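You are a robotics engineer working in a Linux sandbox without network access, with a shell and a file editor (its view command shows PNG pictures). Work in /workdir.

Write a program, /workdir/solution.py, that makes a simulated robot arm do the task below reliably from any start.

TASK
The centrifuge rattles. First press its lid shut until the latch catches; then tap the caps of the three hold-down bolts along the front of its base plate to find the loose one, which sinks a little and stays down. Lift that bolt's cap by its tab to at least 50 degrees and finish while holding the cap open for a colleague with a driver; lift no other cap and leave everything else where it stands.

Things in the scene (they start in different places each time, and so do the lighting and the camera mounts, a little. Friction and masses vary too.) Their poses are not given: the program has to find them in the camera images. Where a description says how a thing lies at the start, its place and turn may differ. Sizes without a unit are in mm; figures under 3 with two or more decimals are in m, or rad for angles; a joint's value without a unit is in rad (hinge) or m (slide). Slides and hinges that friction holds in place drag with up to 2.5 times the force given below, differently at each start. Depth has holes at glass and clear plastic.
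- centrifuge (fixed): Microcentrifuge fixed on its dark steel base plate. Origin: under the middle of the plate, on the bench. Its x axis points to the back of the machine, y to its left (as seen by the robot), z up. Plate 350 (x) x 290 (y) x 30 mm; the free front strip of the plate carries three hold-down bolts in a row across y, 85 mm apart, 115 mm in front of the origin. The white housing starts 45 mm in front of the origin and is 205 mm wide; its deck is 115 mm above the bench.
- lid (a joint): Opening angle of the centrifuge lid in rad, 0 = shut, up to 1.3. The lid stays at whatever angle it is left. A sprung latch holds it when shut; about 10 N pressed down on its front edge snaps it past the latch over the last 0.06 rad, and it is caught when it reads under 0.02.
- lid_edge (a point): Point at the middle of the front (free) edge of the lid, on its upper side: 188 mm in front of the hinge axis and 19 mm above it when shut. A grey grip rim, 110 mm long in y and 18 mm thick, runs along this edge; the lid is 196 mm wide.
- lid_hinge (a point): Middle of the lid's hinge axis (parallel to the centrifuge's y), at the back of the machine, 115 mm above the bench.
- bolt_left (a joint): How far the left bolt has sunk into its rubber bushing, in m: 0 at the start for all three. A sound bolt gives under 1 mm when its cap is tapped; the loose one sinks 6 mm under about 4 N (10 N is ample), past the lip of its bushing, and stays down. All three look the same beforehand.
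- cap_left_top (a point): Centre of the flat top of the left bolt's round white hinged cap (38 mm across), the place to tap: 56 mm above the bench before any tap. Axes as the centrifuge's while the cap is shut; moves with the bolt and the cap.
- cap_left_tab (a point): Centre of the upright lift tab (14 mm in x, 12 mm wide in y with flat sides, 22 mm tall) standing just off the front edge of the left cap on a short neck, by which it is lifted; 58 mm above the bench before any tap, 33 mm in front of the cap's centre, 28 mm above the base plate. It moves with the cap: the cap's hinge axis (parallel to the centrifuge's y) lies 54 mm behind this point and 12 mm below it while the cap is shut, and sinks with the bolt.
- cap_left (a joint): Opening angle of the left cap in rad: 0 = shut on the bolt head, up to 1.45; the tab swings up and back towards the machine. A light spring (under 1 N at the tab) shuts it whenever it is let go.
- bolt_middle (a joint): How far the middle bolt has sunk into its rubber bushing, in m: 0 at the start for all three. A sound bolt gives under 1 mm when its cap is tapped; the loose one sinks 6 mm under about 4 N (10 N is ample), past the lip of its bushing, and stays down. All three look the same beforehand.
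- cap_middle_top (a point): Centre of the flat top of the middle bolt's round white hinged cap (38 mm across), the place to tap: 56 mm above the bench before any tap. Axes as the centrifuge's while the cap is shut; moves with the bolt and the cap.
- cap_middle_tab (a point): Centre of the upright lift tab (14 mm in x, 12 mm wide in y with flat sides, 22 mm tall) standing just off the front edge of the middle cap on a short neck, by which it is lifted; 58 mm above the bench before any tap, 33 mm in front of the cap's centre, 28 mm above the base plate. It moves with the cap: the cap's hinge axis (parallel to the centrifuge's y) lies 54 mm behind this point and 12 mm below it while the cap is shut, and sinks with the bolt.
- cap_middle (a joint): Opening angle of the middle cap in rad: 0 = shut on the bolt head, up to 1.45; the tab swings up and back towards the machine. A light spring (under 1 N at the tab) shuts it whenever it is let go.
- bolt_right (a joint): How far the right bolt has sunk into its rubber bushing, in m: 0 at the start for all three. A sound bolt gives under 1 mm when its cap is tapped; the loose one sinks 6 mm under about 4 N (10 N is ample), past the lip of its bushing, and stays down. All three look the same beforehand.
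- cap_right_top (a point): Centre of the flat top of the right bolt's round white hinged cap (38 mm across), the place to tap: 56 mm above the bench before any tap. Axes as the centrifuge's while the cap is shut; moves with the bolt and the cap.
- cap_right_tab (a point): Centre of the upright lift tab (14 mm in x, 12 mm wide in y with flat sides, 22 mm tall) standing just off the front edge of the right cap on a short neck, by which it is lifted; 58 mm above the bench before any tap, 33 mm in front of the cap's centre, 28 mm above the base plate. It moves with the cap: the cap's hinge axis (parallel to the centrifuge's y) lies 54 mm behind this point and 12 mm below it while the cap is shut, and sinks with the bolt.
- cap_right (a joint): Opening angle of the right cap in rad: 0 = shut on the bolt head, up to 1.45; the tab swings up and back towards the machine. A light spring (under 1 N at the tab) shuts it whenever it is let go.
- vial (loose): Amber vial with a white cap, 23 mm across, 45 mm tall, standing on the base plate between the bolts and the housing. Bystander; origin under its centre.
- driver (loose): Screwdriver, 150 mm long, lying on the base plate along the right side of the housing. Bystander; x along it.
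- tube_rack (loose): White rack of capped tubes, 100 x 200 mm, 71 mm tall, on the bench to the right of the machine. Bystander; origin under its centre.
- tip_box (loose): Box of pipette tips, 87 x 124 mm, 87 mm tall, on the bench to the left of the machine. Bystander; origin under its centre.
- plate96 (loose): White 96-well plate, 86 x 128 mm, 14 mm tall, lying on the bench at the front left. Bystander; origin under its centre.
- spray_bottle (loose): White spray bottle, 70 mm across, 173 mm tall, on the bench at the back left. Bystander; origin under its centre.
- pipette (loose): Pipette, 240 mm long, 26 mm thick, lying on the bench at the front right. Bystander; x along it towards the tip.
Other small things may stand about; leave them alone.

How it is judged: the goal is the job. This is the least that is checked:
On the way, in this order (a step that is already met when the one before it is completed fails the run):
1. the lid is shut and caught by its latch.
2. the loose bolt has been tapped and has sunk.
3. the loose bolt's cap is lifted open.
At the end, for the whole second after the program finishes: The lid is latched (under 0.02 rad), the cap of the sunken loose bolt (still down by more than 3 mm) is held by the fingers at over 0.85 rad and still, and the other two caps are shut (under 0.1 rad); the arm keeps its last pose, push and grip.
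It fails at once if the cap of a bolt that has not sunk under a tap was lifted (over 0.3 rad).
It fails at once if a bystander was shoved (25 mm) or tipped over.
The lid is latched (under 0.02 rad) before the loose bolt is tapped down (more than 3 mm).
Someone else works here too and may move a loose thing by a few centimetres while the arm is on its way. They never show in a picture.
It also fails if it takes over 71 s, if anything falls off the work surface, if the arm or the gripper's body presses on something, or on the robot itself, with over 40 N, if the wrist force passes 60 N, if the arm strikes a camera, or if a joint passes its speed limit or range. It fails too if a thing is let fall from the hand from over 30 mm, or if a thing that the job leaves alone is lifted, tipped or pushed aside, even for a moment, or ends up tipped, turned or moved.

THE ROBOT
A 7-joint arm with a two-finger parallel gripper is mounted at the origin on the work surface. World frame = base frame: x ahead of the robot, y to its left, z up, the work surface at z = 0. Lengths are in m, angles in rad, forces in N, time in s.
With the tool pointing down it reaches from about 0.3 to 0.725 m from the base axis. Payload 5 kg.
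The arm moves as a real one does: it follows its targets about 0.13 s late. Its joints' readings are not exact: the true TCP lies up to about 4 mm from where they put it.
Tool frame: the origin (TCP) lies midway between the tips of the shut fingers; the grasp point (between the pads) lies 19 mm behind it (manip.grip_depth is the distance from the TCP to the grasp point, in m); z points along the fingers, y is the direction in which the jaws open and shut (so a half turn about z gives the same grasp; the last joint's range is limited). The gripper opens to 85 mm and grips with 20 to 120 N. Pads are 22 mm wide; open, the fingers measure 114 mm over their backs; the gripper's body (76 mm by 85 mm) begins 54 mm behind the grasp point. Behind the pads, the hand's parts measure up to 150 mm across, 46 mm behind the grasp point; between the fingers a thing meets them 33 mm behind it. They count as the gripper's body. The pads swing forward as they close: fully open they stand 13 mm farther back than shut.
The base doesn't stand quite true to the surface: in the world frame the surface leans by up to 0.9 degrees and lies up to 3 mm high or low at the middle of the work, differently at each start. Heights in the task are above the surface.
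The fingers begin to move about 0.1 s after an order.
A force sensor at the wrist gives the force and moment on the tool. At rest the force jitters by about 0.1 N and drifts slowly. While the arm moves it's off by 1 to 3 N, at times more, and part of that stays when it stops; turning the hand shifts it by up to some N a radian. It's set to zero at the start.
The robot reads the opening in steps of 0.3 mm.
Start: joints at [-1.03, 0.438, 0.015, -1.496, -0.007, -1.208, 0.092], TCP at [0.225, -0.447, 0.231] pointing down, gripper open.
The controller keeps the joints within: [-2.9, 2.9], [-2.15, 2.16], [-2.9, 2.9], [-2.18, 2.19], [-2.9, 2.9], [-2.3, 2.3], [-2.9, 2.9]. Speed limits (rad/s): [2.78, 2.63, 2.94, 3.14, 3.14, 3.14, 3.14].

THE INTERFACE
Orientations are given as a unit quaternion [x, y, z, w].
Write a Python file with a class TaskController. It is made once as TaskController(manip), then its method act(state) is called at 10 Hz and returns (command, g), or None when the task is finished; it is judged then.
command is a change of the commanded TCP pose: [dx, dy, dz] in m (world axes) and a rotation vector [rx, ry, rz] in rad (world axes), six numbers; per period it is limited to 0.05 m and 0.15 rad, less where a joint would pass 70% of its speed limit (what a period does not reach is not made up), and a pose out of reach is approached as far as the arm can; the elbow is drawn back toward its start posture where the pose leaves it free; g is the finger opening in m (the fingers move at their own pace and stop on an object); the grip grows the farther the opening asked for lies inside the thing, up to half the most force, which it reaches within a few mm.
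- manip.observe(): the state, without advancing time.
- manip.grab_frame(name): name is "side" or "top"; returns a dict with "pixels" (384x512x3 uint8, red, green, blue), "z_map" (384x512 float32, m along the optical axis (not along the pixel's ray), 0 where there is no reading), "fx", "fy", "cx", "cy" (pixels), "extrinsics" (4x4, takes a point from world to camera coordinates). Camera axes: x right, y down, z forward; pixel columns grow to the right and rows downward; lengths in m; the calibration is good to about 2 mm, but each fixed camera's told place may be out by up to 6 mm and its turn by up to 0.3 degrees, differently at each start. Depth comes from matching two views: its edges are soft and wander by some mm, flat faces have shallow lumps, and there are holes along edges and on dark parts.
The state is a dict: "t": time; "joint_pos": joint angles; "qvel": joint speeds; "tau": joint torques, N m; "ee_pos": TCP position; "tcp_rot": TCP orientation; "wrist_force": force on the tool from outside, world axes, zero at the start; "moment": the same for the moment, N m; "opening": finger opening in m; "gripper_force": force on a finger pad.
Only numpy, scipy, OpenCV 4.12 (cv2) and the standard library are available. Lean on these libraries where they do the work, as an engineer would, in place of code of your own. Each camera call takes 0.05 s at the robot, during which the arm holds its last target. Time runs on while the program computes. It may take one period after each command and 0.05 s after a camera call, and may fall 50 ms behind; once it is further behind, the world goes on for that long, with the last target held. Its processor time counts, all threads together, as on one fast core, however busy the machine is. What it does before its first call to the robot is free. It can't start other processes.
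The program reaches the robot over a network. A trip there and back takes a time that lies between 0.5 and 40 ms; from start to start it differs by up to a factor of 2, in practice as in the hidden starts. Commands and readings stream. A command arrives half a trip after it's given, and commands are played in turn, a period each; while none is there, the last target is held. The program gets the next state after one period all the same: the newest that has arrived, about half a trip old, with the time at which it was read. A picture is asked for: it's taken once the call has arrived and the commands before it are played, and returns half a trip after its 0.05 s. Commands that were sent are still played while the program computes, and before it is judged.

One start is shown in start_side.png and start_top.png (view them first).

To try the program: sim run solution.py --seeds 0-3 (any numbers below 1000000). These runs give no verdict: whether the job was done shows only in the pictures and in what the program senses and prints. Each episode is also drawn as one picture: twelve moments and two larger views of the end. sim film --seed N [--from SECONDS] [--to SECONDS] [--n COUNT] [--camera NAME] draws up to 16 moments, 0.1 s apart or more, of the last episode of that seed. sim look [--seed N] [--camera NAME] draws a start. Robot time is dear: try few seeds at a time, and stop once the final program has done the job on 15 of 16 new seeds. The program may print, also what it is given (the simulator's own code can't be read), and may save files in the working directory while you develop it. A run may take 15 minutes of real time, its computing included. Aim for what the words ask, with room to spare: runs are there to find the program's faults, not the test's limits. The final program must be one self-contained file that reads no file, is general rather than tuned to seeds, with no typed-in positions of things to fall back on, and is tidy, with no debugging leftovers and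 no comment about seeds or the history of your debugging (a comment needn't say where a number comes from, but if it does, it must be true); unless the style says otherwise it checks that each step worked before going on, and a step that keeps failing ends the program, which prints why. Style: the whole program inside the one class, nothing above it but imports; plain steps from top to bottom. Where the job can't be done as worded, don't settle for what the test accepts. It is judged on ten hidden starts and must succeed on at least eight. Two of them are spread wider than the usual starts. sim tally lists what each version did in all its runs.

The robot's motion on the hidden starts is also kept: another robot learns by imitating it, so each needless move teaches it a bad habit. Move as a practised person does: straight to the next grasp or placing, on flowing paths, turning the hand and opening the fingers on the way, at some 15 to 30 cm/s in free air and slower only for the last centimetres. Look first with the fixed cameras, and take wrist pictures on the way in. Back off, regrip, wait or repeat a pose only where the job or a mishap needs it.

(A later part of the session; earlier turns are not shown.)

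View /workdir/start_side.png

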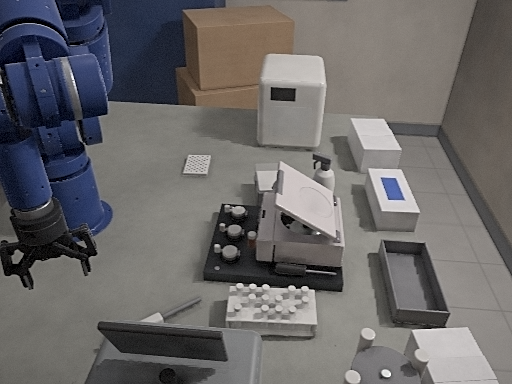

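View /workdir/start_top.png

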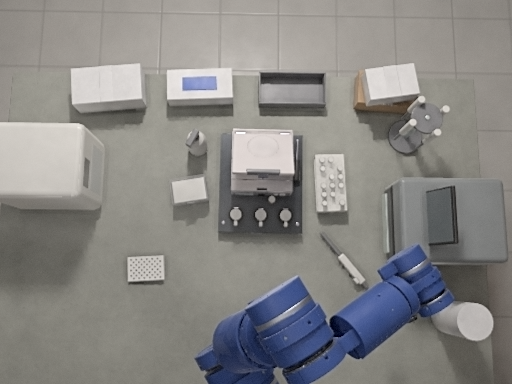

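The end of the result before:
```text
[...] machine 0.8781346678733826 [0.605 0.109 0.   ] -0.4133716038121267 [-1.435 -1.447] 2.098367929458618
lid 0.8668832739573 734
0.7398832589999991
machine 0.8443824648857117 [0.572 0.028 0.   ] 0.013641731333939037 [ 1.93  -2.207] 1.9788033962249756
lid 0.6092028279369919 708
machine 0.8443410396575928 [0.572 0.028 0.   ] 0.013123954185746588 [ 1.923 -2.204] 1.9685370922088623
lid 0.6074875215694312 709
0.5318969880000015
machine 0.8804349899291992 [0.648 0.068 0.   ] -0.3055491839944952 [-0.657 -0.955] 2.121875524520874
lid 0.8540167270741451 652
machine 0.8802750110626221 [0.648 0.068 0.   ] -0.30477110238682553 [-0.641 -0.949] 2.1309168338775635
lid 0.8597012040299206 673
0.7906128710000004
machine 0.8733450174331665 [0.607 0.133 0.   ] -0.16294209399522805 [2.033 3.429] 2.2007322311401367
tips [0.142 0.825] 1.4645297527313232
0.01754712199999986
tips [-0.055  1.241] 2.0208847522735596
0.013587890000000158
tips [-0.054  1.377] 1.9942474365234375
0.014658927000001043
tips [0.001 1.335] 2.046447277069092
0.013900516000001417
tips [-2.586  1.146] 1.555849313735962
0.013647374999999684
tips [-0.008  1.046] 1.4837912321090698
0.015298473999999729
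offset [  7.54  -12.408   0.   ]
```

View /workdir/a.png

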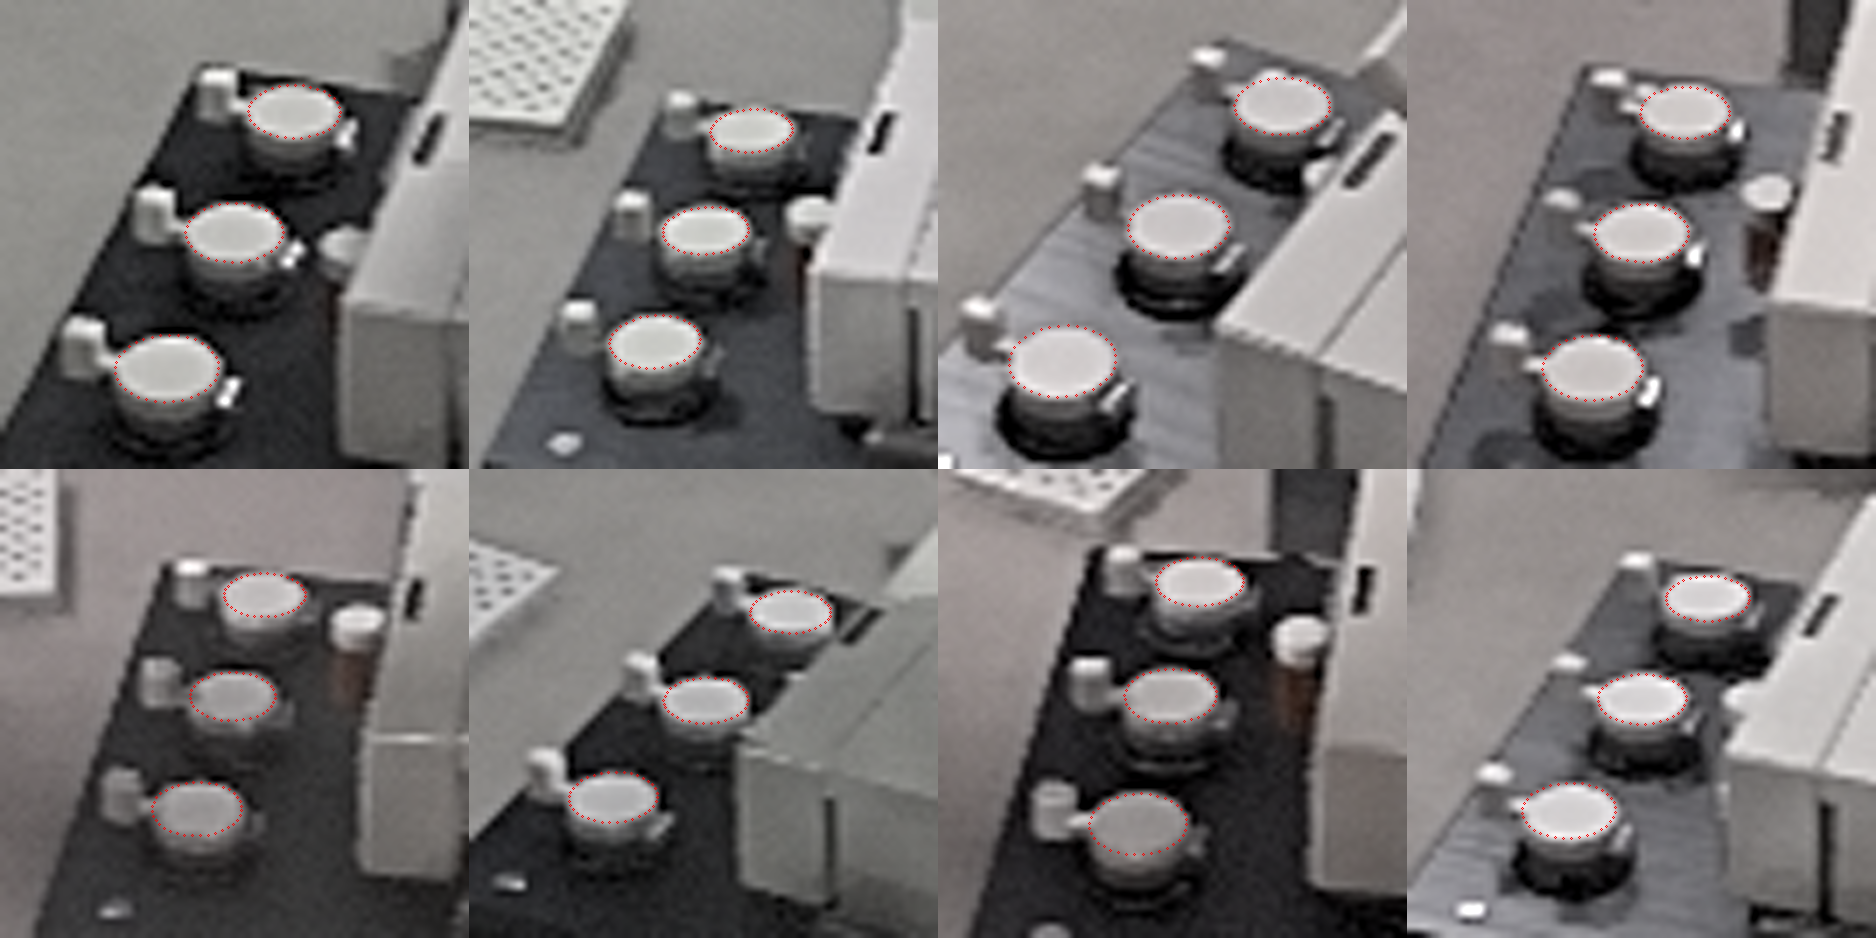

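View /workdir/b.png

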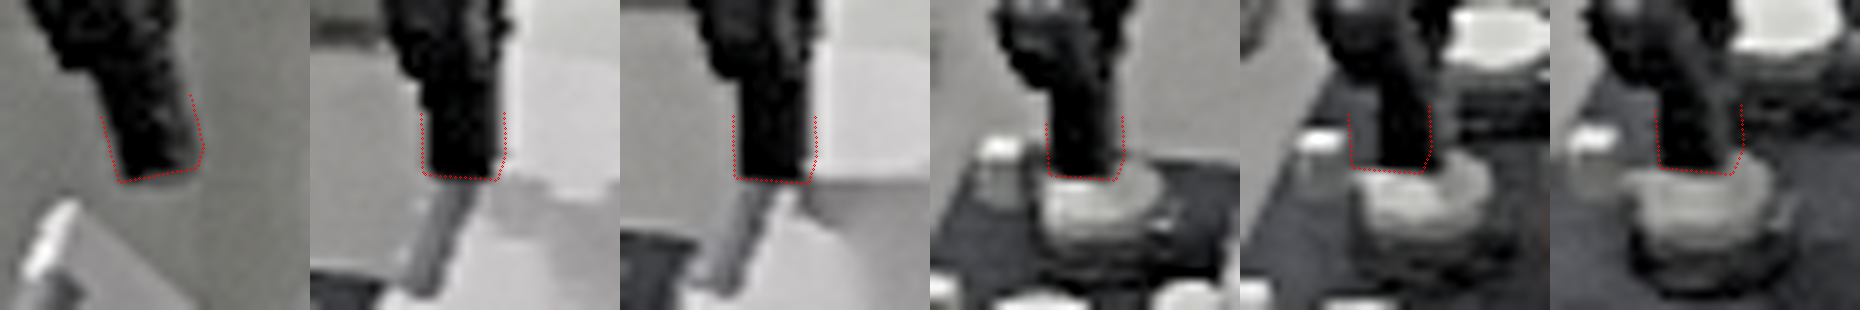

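```bash
cd /workdir; cat > mk.sh <<'E'
cat solution.py > dev.py
cat >> dev.py <<'F'

import pickle
_Base=TaskController
class _M:
    def __init__(s,m): s.m=m;s.fr=[];s.grip_depth=m.grip_depth
    def grab_frame(s,n):
        f=s.m.grab_frame(n);s.fr.append((n,f,s.m.observe()));return f
    def observe(s): return s.m.observe()
class TaskController(_Base):
    def __init__(s,m): super().__init__(_M(m));s.log=[];s.after=0
    def act(s,st):
        if not s.after:
            r=super().act(st);g=s.steps;ph=[]
            while g is not None and hasattr(g,'gi_code'): ph.append(g.gi_code.co_name);g=g.gi_yieldfrom
            s.log.append(('/'.join(ph[1:3]),st,s.target.copy(),s.turn.as_quat(),s.opening))
            if r is not None: return r
        else: s.log.append(('after',st,s.target.copy(),s.turn.as_quat(),s.opening))
        s.after+=1
        if s.after<11: return np.zeros(6),s.opening
        s.manip.grab_frame('side');s.manip.grab_frame('top')
        k=int(abs(s.manip.fr[0][1]['extrinsics'][0,3])*1e6);print('key',k)
        pickle.dump((s.log,s.manip.fr,s.origin,s.yaw.as_quat()),open(f'/workdir/data/r_{k}.pkl','wb'))
F
E
cat > show.py <<'E'
import pickle,sys,numpy as np
from scipy.spatial.transform import Rotation as R
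np.set_printoptions(precision=1,suppress=True,linewidth=200,floatmode='fixed')
log,fr,o,y=pickle.load(open(f'data/r_{sys.argv[1]}.pkl','rb'));Y=R.from_quat(y).inv()
for ph,st,p,q,g in log:
    if any(k in ph for k in sys.argv[2:]):print(ph[-14:],round(st['t'],1),Y.apply(st['ee_pos']-o)*1000,Y.apply(p-st['ee_pos'])*1000,Y.apply(st['wrist_force']),round(g*1000,1),round(st['opening']*1000,1),round(st['gripper_force'],1))
E
sh mk.sh; sim run dev.py --seeds 1 | tee out; python3 show.py $(grep -o 'key [0-9]*' out|cut -c5-) latch press pinch lift after
```

```text
seed 1: ran (25.33 s, 0.21 s of it while the program computed)
  peaks (forces smoothed over 0.04 s; joint_speed as a share of its limit): {'wrist_N': 37.56, 'joint_speed': 0.18}
  printed:
    machine 0.873376190662384 [6.06641345e-01 1.33083254e-01 6.93889390e-18] -0.16288530971679768 [2.01130219 3.43757019] 2.204371213912964
    lid 0.7376014469580157 614
    latch 0.1439131883822914 0.1425665751384548
    latch 0.1425665751384548 0.13326211213210487
    tips [-0.29796085  1.35455275] 1.8882286548614502
    offset [  8.08479893 -10.44592237  -0.73788787]
    tap left 0.056418942323458246 0.055842889395529324 [0.51503245 0.22516132 0.05526211]
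    tips [-0.19803543  1.48914642] 1.7907671928405762
    offset [  7.89560601 -10.0721599   -0.73788787]
    tap middle 0.05636125720770032 0.05582324211383337 [0.50105915 0.14166018 0.05526211]
    tips [-0.18415833  1.32328949] 1.614530086517334
    offset [  7.88533809 -11.31827341  -0.1571106 ]
    tap right 0.05621720452236453 0.05006622701445873 [0.48726477 0.05653917 0.05584289]
    tips [-0.12957115  1.60464993] 1.565281867980957
    offset [  7.82981045 -10.94351693  -0.1571106 ]
    offset [  7.84278504 -11.04523075  -0.08921383]
    centred 0.00112714795989588
    Done: the right bolt is loose and its cap is held open.
    key 7288
seed 1 drawn, picture: /workdir/pics/film_10_1.png
1 run
atch_lid/press 5.0 [-17.6   6.6 157.3] [-2.2  3.0 -6.9] [0.0 2.3 1.8] 0.0 0.0 0.7
atch_lid/press 5.1 [-18.8   6.6 151.9] [-1.0  3.0 -2.3] [1.2 0.2 1.3] 0.0 0.0 0.6
atch_lid/press 5.2 [-19.3   7.8 149.9] [-0.5  1.9 -1.1] [0.9 0.9 1.2] 0.0 0.0 0.6
atch_lid/press 5.3 [-19.7   9.0 149.9] [-0.1  0.6 -1.9] [0.4 1.3 0.7] 0.0 0.0 0.3
atch_lid/press 5.4 [-20.2   9.3 150.2] [ 0.4  0.3 -3.0] [0.5 1.4 0.1] 0.0 0.0 0.0
atch_lid/press 5.5 [-20.5   8.3 149.8] [ 0.7  1.3 -3.5] [1.4 2.6 1.7] 0.0 0.0 0.5
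atch_lid/press 5.6 [-21.1   7.9 148.6] [ 1.3  1.7 -3.0] [1.0 1.5 1.3] 0.0 0.0 0.6
atch_lid/press 5.7 [-20.9   8.5 147.2] [ 1.2  1.1 -2.4] [-0.6  0.5  1.6] 0.0 -0.0 0.7
atch_lid/press 5.8 [-20.6   8.9 146.1] [ 0.9  0.7 -2.2] [-0.7  0.4  1.7] 0.0 -0.0 0.7
atch_lid/press 5.9 [-20.2   9.1 145.5] [ 0.5  0.5 -2.3] [-1.0  0.9  1.6] 0.0 -0.0 0.7
atch_lid/press 6.0 [-20.0   9.2 144.8] [ 0.2  0.4 -2.4] [-1.2  0.7  1.9] 0.0 -0.0 0.7
atch_lid/press 6.1 [-20.0   9.3 144.0] [ 0.2  0.4 -2.4] [-2.4  1.3  4.9] 0.0 -0.0 2.3
atch_lid/press 6.2 [-20.0   9.3 143.4] [ 0.3  0.4 -1.9] [-4.9  1.2 11.1] 0.0 -0.0 5.4
atch_lid/press 6.3 [-20.1   9.3 142.9] [ 0.3  0.4 -1.3] [-6.1  1.3 13.3] 0.0 -0.0 6.5
atch_lid/press 6.4 [-20.1   9.3 142.7] [ 0.3  0.4 -1.1] [-6.2  1.2 13.5] 0.0 -0.0 6.5
atch_lid/press 6.5 [-20.1   9.3 142.7] [ 0.3  0.4 -1.1] [-6.3  0.9 12.7] 0.0 -0.0 6.2
atch_lid/press 6.6 [-20.1   9.3 142.6] [ 0.3  0.4 -1.9] [-6.4  0.9 12.8] 0.0 -0.0 6.1
atch_lid/press 6.7 [-20.1   9.3 142.6] [ 0.4  0.4 -2.6] [-6.6  0.8 13.6] 0.0 -0.0 6.5
atch_lid/press 6.8 [-20.1   9.3 142.4] [ 0.3  0.4 -2.4] [-9.3  0.4 19.2] 0.0 0.0 9.4
atch_lid/press 6.9 [-20.3   9.3 141.6] [ 0.5  0.4 -2.4] [-8.0  1.0 14.1] 0.0 0.0 6.8
atch_lid/press 7.0 [-20.2   9.3 140.7] [ 0.5  0.3 -2.3] [-4.6  0.9  5.6] 0.0 -0.0 2.7
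atch_lid/press 7.1 [-20.4   9.3 140.0] [ 0.6  0.4 -2.4] [-4.6  1.4  6.5] 0.0 -0.0 2.9
atch_lid/press 7.2 [-20.3   9.3 139.2] [ 0.5  0.3 -2.5] [-4.3  1.1  7.9] 0.0 -0.0 3.8
atch_lid/press 7.3 [-20.2   9.3 138.4] [ 0.4  0.3 -2.4] [-5.0  1.2  6.8] 0.0 -0.0 3.2
atch_lid/press 7.4 [-19.9   9.4 137.6] [ 0.1  0.3 -2.4] [-3.8  1.4  4.7] 0.0 -0.0 2.0
atch_lid/press 7.5 [-19.7   9.4 136.7] [-0.1  0.2 -2.3] [-1.4  1.4  1.4] 0.0 -0.0 0.7
atch_lid/press 7.6 [-19.5   9.4 135.9] [-0.3  0.2 -2.4] [-0.6  1.3  0.9] 0.0 -0.0 0.4
atch_lid/press 7.7 [-19.3   9.4 135.2] [-0.5  0.2 -2.4] [-0.6  1.3  1.7] 0.0 -0.0 0.6
atch_lid/press 7.8 [-19.2   9.4 134.5] [-0.5  0.2 -2.5] [-0.0  1.3  0.7] 0.0 -0.0 0.1
atch_lid/press 7.9 [-19.2   9.4 133.8] [-0.6  0.2 -1.9] [-1.0  1.6 10.0] 0.0 -0.0 4.8
atch_lid/press 8.0 [-19.2   9.4 133.7] [-0.6  0.2 -1.7] [-2.6  1.9 20.0] 0.0 0.0 9.9
atch_lid/press 8.1 [-19.2   9.4 133.6] [-0.6  0.2 -2.5] [-2.2  2.2 20.9] 0.0 0.0 10.2
atch_lid/press 8.2 [-19.1   9.4 133.6] [-0.6  0.2 -3.3] [-4.1  1.3 19.5] 0.0 0.0 9.6
atch_lid/press 8.3 [-19.1   9.4 133.5] [-0.6  0.2 -3.1] [-4.7  2.1 28.0] 0.0 0.0 13.8
atch_lid/press 8.4 [-19.1   9.4 133.3] [-0.7  0.2 -3.0] [-8.0  1.9 37.4] 0.0 0.0 18.5
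ose_bolt/press 10.2 [-114.5   86.4   66.3] [-0.4 -0.7 -6.8] [0.9 1.6 0.2] 0.0 0.0 0.0
ose_bolt/press 10.3 [-114.7   85.1   62.1] [-0.1  0.5 -3.3] [ 0.8  1.1 -0.3] 0.0 0.0 0.0
ose_bolt/press 10.4 [-114.3   85.3   61.3] [-0.6  0.3 -3.4] [0.5 1.5 0.1] 0.0 0.0 0.0
ose_bolt/press 10.5 [-114.1   85.7   61.0] [-0.8 -0.1 -3.9] [0.6 1.5 0.3] 0.0 0.0 0.0
ose_bolt/press 10.6 [-114.2   85.8   59.9] [-0.6 -0.2 -3.6] [0.9 1.5 0.0] 0.0 0.0 0.0
ose_bolt/press 10.7 [-114.4   85.7   58.6] [-0.5 -0.1 -3.0] [0.5 1.3 0.2] 0.0 0.0 0.0
ose_bolt/press 10.8 [-114.5   85.5   57.4] [-0.4  0.1 -2.6] [0.4 1.4 0.1] 0.0 0.0 0.0
ose_bolt/press 10.9 [-114.5   85.5   56.5] [-0.3  0.1 -1.8] [-0.7  1.9  5.8] 0.0 0.0 2.7
ose_bolt/press 11.0 [-114.5   85.5   56.0] [-0.3  0.2 -1.3] [-2.0  1.7 13.8] 0.0 0.0 6.9
ose_bolt/press 11.1 [-114.6   85.5   55.9] [-0.3  0.2 -1.2] [-1.9  2.3 16.6] 0.0 0.0 8.2
ose_bolt/press 12.5 [-115.0    0.6   62.5] [-0.1  0.4 -3.0] [0.2 1.7 0.1] 0.0 0.0 0.0
ose_bolt/press 12.6 [-115.3   -0.3   59.7] [ 0.2  1.3 -0.9] [0.3 1.5 0.2] 0.0 0.0 0.0
ose_bolt/press 12.7 [-114.4   -0.6   59.8] [-0.7  1.6 -1.8] [0.3 1.6 0.7] 0.0 0.0 0.0
ose_bolt/press 12.8 [-113.9   -0.4   59.9] [-1.2  1.4 -2.7] [-0.1  1.2  0.6] 0.0 0.0 0.0
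ose_bolt/press 12.9 [-113.7    0.5   59.9] [-1.4  0.5 -3.5] [0.5 1.6 0.3] 0.0 0.0 0.0
ose_bolt/press 13.0 [-114.4    0.8   59.1] [-0.7  0.2 -3.6] [0.4 1.6 0.4] 0.0 0.0 0.0
ose_bolt/press 13.1 [-114.8    0.7   57.7] [-0.3  0.2 -2.9] [0.5 1.3 0.4] 0.0 0.0 0.0
ose_bolt/press 13.2 [-115.0    0.6   56.5] [-0.1  0.3 -1.7] [-0.8  2.0  8.7] 0.0 0.0 4.1
ose_bolt/press 13.3 [-115.0    0.6   55.9] [-0.1  0.3 -1.1] [-3.0  3.0 21.3] 0.0 0.0 10.6
ose_bolt/press 13.4 [-115.0    0.6   55.9] [-0.1  0.3 -1.1] [-3.0  2.8 21.7] 0.0 0.0 10.7
ose_bolt/press 14.8 [-115.4  -85.5   62.2] [ 0.5  0.3 -2.0] [ 0.5  1.6 -0.5] 0.0 0.0 0.0
ose_bolt/press 14.9 [-115.4  -85.4   60.4] [ 0.5  0.1 -1.1] [-0.1  1.8  0.1] 0.0 0.0 0.0
ose_bolt/press 15.0 [-114.6  -85.9   60.5] [-0.4  0.6 -2.0] [0.4 1.1 0.1] 0.0 0.0 0.0
ose_bolt/press 15.1 [-113.8  -86.4   60.7] [-1.1  1.1 -2.9] [0.3 1.0 0.3] 0.0 0.0 0.0
ose_bolt/press 15.2 [-113.8  -86.5   60.4] [-1.1  1.2 -3.5] [0.1 1.2 0.1] 0.0 0.0 0.0
ose_bolt/press 15.3 [-114.0  -86.5   59.5] [-0.9  1.2 -3.4] [ 0.3  1.0 -0.2] 0.0 0.0 0.0
ose_bolt/press 15.4 [-114.3  -86.2   58.2] [-0.6  0.9 -2.9] [0.4 1.1 0.5] 0.0 0.0 0.0
ose_bolt/press 15.5 [-114.6  -85.9   57.0] [-0.3  0.6 -2.4] [0.2 0.8 2.1] 0.0 0.0 1.1
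ose_bolt/press 15.6 [-114.6  -85.9   56.3] [-0.3  0.6 -1.8] [-1.6  1.3  8.0] 0.0 0.0 4.1
ose_bolt/press 15.7 [-114.7  -85.8   55.7] [-0.3  0.6 -2.0] [-1.6 -0.6  8.2] 0.0 0.0 4.2
ose_bolt/press 15.8 [-114.6  -85.9   55.3] [-0.3  0.6 -2.4] [-2.1  0.5  8.5] 0.0 0.0 4.3
ose_bolt/press 15.9 [-114.6  -85.9   54.9] [-0.3  0.6 -2.8] [-3.0  0.2  8.2] 0.0 0.0 4.1
ose_bolt/press 16.0 [-114.6  -85.9   54.2] [-0.3  0.6 -2.9] [-2.6  0.3  5.6] 0.0 0.0 2.7
ose_bolt/press 16.1 [-114.7  -85.9   53.2] [-0.2  0.6 -2.6] [-1.0  0.3  4.6] 0.0 0.0 2.3
ose_bolt/press 16.2 [-114.7  -85.8   52.3] [-0.2  0.5 -2.5] [-0.4  0.0  2.6] 0.0 0.0 1.2
ose_bolt/press 16.3 [-114.7  -85.8   51.4] [-0.2  0.5 -2.5] [-0.7  0.1  5.5] 0.0 0.0 2.6
ose_bolt/press 16.4 [-114.7  -85.8   50.7] [-0.2  0.5 -1.7] [-1.8 -0.0 11.2] 0.0 0.0 5.5
ose_bolt/press 16.5 [-114.7  -85.9   50.2] [-0.2  0.6 -1.3] [-4.3  1.3 23.8] 0.0 0.0 11.9
ose_bolt/press 16.6 [-114.8  -85.9   50.1] [-0.2  0.6 -1.2] [-4.7  1.3 25.8] 0.0 0.0 12.9
open/pinch_tab 16.7 [-114.8  -85.9   50.2] [-0.2  0.6  2.5] [-4.5  1.1 25.1] 0.0 0.0 12.5
open/pinch_tab 16.9 [-114.8  -85.9   50.2] [-0.2  0.6  9.8] [-3.9  1.3 24.0] 0.0 0.0 11.9
open/pinch_tab 17.0 [-114.8  -85.9   50.2] [-1.1  0.6 20.8] [-3.4  1.6 23.3] 0.0 0.0 11.5
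open/pinch_tab 17.1 [-116.7  -86.5   51.7] [-6.6  1.3 31.8] [ 0.8  1.8 -0.7] 32.0 0.0 0.0
open/pinch_tab 17.2 [-121.2  -87.6   59.3] [-19.4   2.6  24.1] [ 0.2  1.6 -1.6] 32.0 0.0 0.0
open/pinch_tab 17.3 [-121.2  -85.6   74.4] [-26.8   0.6  -3.7] [1.5 0.8 0.1] 32.0 0.0 0.0
open/pinch_tab 17.4 [-130.2  -84.4   84.7] [-18.7  -0.6 -25.3] [-0.0  0.5  1.1] 32.0 10.9 0.0
open/pinch_tab 17.5 [-142.0  -84.4   80.5] [ -7.0  -0.6 -28.5] [-0.3  1.4 -0.8] 32.0 25.7 0.0
open/pinch_tab 17.6 [-145.9  -83.6   71.8] [ -3.1  -1.4 -23.6] [-0.2  1.7  0.6] 32.0 31.9 0.0
open/pinch_tab 17.7 [-146.0  -83.6   61.2] [ -3.0  -1.4 -13.0] [ 0.8  2.4 -0.6] 32.0 31.9 0.0
open/pinch_tab 17.8 [-148.2  -84.6   51.9] [-0.8 -0.4 -3.8] [ 0.3  1.5 -0.3] 32.0 31.9 0.0
open/pinch_tab 17.9 [-149.6  -85.2   48.3] [ 0.6  0.2 -0.2] [ 0.5  1.6 -0.4] 32.0 31.9 0.0
open/pinch_tab 18.0 [-149.3  -84.9   48.2] [ 0.3 -0.1 -0.1] [0.4 1.5 0.3] 21.0 31.9 0.0
open/pinch_tab 18.1 [-149.2  -84.7   48.2] [ 0.2 -0.3 -0.1] [0.6 1.4 0.1] 20.0 31.9 0.0
open/pinch_tab 18.2 [-149.2  -84.6   48.2] [ 0.2 -0.5 -0.0] [0.5 1.3 0.3] 19.0 21.8 0.0
open/pinch_tab 18.3 [-149.2  -84.4   48.2] [ 0.2 -0.6 -0.0] [0.5 1.3 0.1] 18.0 20.1 0.0
open/pinch_tab 18.4 [-149.3  -84.3   48.1] [ 0.3 -0.7  0.0] [0.6 1.2 0.1] 17.0 18.9 0.0
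open/pinch_tab 18.5 [-149.3  -84.7   48.2] [ 0.3 -0.3 -0.1] [0.1 1.3 0.5] 16.0 18.0 0.0
open/pinch_tab 18.6 [-149.1  -85.7   48.4] [ 0.1  0.6 -0.2] [0.2 1.3 0.1] 15.0 17.1 0.0
open/pinch_tab 18.7 [-149.1  -86.0   48.4] [ 0.1  1.0 -0.3] [0.6 1.7 0.1] 14.0 15.9 0.2
open/pinch_tab 18.8 [-149.2  -85.8   48.4] [ 0.2  0.9 -0.3] [ 1.7  4.5 -0.1] 14.0 15.0 1.6
open/pinch_tab 18.9 [-149.2  -85.7   48.4] [ 0.2  1.2 -0.2] [1.4 8.5 0.7] 14.0 14.2 3.7
open/pinch_tab 19.0 [-149.2  -85.6   48.4] [ 0.2  1.3 -0.2] [ 2.9  7.2 -0.0] 14.0 14.2 3.1
open/pinch_tab 19.1 [-149.2  -85.6   48.4] [ 0.2  1.6 -0.2] [2.9 7.4 0.0] 14.0 14.2 3.1
open/pinch_tab 19.2 [-149.2  -85.6   48.4] [ 0.2  1.9 -0.2] [2.9 7.2 0.1] 14.0 14.2 3.1
open/pinch_tab 19.3 [-149.3  -85.6   48.4] [ 0.3  2.2 -0.3] [ 4.7  7.0 -0.9] 14.0 14.2 3.0
open/pinch_tab 19.4 [-149.3  -85.6   48.5] [ 0.3  2.5 -0.4] [ 6.2  7.3 -1.8] 14.0 14.2 3.2
open/pinch_tab 19.5 [-149.2  -85.4   48.5] [ 0.2  2.5 -0.4] [ 4.9  5.2 -1.6] 14.0 14.2 2.1
open/pinch_tab 19.6 [-149.3  -85.4   48.6] [ 0.3  2.6 -0.4] [ 4.5  4.8 -1.5] 14.0 14.2 1.9
open/pinch_tab 19.7 [-149.4  -85.3   48.6] [ 0.4  2.7 -0.5] [ 3.9  4.2 -1.4] 13.0 14.2 1.7
open/pinch_tab 19.8 [-149.5  -85.1   48.7] [ 0.5  2.5 -0.5] [ 2.2  2.1 -0.5] 12.0 14.2 0.7
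open/pinch_tab 19.9 [-149.6  -84.5   48.8] [ 0.6  1.9 -0.6] [ 0.2  1.0 -0.4] 11.0 13.0 0.0
open/pinch_tab 20.0 [-148.9  -83.8   49.2] [-0.1  1.0 -1.0] [-2.3 -1.5  0.0] 10.0 12.1 1.3
_open/lift_tab 20.1 [-148.7  -83.8   49.3] [-0.3  0.9 -0.8] [-5.2 -2.3  0.4] 10.0 11.5 20.4
_open/lift_tab 20.2 [-148.7  -83.8   49.3] [-0.3  0.8 -0.0] [-5.6 -1.6  1.2] 10.0 10.9 40.7
_open/lift_tab 20.3 [-148.7  -83.7   49.3] [-0.0  0.6  1.4] [-6.1 -3.3  0.6] 10.0 10.9 40.6
_open/lift_tab 20.4 [-148.7  -83.5   49.9] [0.5 0.3 2.6] [-2.2 -5.8 -2.6] 10.0 10.9 40.4
_open/lift_tab 20.5 [-148.5  -83.4   51.0] [ 1.2 -0.2  3.6] [ 1.9 -8.6 -8.0] 10.0 10.9 39.9
_open/lift_tab 20.6 [-148.2  -83.8   52.7] [2.1 0.1 4.5] [-0.3 -2.0 -9.5] 10.0 10.9 39.9
_open/lift_tab 20.7 [-147.2  -84.5   55.1] [2.6 1.1 5.0] [-2.2  9.2 -7.8] 10.0 10.9 40.1
_open/lift_tab 20.8 [-146.1  -84.3   57.8] [3.1 1.0 5.4] [-3.3  4.6 -8.3] 10.0 10.9 40.0
_open/lift_tab 20.9 [-144.9  -84.2   60.4] [4.1 0.9 5.8] [ -1.0   2.9 -10.0] 10.0 10.9 39.8
_open/lift_tab 21.0 [-143.5  -83.9   63.1] [5.3 0.6 6.3] [-0.6  0.1 -9.8] 10.0 10.9 39.7
_open/lift_tab 21.1 [-141.8  -83.8   65.8] [6.5 0.4 6.6] [-1.9 -1.7 -9.2] 10.0 10.9 39.7
_open/lift_tab 21.2 [-139.7  -83.8   68.7] [7.4 0.3 6.6] [-3.7 -1.0 -8.6] 10.0 10.9 39.8
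_open/lift_tab 21.3 [-137.2  -83.9   71.8] [8.2 0.4 6.2] [-4.8 -0.1 -7.0] 10.0 10.9 39.8
_open/lift_tab 21.4 [-134.3  -83.9   74.8] [8.7 0.4 5.6] [-6.2 -0.6 -5.9] 10.0 10.9 39.8
_open/lift_tab 21.5 [-131.3  -83.9   77.6] [9.1 0.3 4.9] [-7.4 -0.3 -5.2] 10.0 10.9 39.8
_open/lift_tab 21.6 [-128.1  -84.0   80.1] [9.2 0.3 4.1] [-8.1 -0.7 -3.9] 10.0 10.9 39.9
_open/lift_tab 21.7 [-124.7  -84.0   82.3] [9.1 0.3 3.4] [-8.5 -0.2 -2.2] 10.0 10.9 40.0
_open/lift_tab 21.8 [-121.4  -84.0   84.1] [8.7 0.3 2.6] [-8.6  0.4 -0.9] 10.0 10.9 40.1
_open/lift_tab 21.9 [-118.2  -84.0   85.7] [8.2 0.2 1.9] [-10.2  -0.4   0.4] 10.0 10.9 40.2
_open/lift_tab 22.0 [-115.2  -84.1   87.0] [7.4 0.2 1.3] [-9.6 -0.0  0.8] 10.0 10.9 40.3
_open/lift_tab 22.1 [-112.4  -84.1   87.9] [6.4 0.2 0.8] [-9.3  0.5  2.1] 10.0 10.9 40.3
_open/lift_tab 22.2 [-109.9  -84.1   88.7] [5.2 0.2 0.4] [-9.3  0.0  2.7] 10.0 10.9 40.4
_open/lift_tab 22.3 [-107.9  -84.1   89.2] [4.0 0.2 0.2] [-9.1  0.3  3.1] 10.0 10.9 40.4
_open/lift_tab 22.4 [-106.4  -84.1   89.6] [ 2.7  0.2 -0.0] [-9.8  0.5  2.8] 10.0 10.9 40.3
_open/lift_tab 22.5 [-105.4  -84.1   89.8] [ 1.7  0.2 -0.2] [-8.8  0.2  2.6] 10.0 10.9 40.3
_open/lift_tab 22.6 [-104.9  -84.1   89.9] [ 1.2  0.1 -0.2] [-9.2  0.7  1.6] 10.0 10.9 40.2
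_open/lift_tab 22.7 [-104.9  -84.2   89.9] [ 1.2  0.1 -0.2] [-8.9  0.6 -0.1] 10.0 10.9 40.0
_open/lift_tab 22.8 [-104.9  -84.2   89.9] [ 1.2  0.1 -0.2] [-9.0  0.8  0.8] 10.0 10.9 40.0
after 23.0 [-104.8  -84.2   89.9] [ 1.2  0.1 -0.1] [-9.5  0.8  3.5] 10.0 10.9 40.3
after 23.1 [-104.8  -84.1   89.8] [ 1.1  0.1 -0.1] [-9.8  0.8  4.1] 10.0 10.9 40.4
after 23.2 [-104.7  -84.1   89.8] [ 1.1  0.1 -0.1] [-10.0   0.9   4.4] 10.0 10.9 40.5
after 23.3 [-104.6  -84.1   89.8] [ 0.9  0.1 -0.0] [-9.2  1.1  4.7] 10.0 10.9 40.5
after 23.4 [-104.5  -84.1   89.7] [ 0.9  0.1 -0.0] [-9.5  0.6  4.8] 10.0 10.9 40.5
after 23.5 [-104.5  -84.1   89.7] [0.8 0.1 0.0] [-10.1   0.5   5.0] 10.0 10.9 40.5
after 23.6 [-104.4  -84.1   89.7] [0.7 0.1 0.1] [-9.7  0.5  5.2] 10.0 10.9 40.6
after 23.7 [-104.3  -84.1   89.6] [0.6 0.1 0.1] [-9.4  0.6  5.0] 10.0 10.9 40.6
after 23.8 [-104.2  -84.1   89.6] [0.6 0.1 0.1] [-9.6  0.3  5.2] 10.0 10.9 40.6
after 23.9 [-104.2  -84.1   89.6] [0.5 0.1 0.1] [-9.8  0.1  5.3] 10.0 10.9 40.6
```

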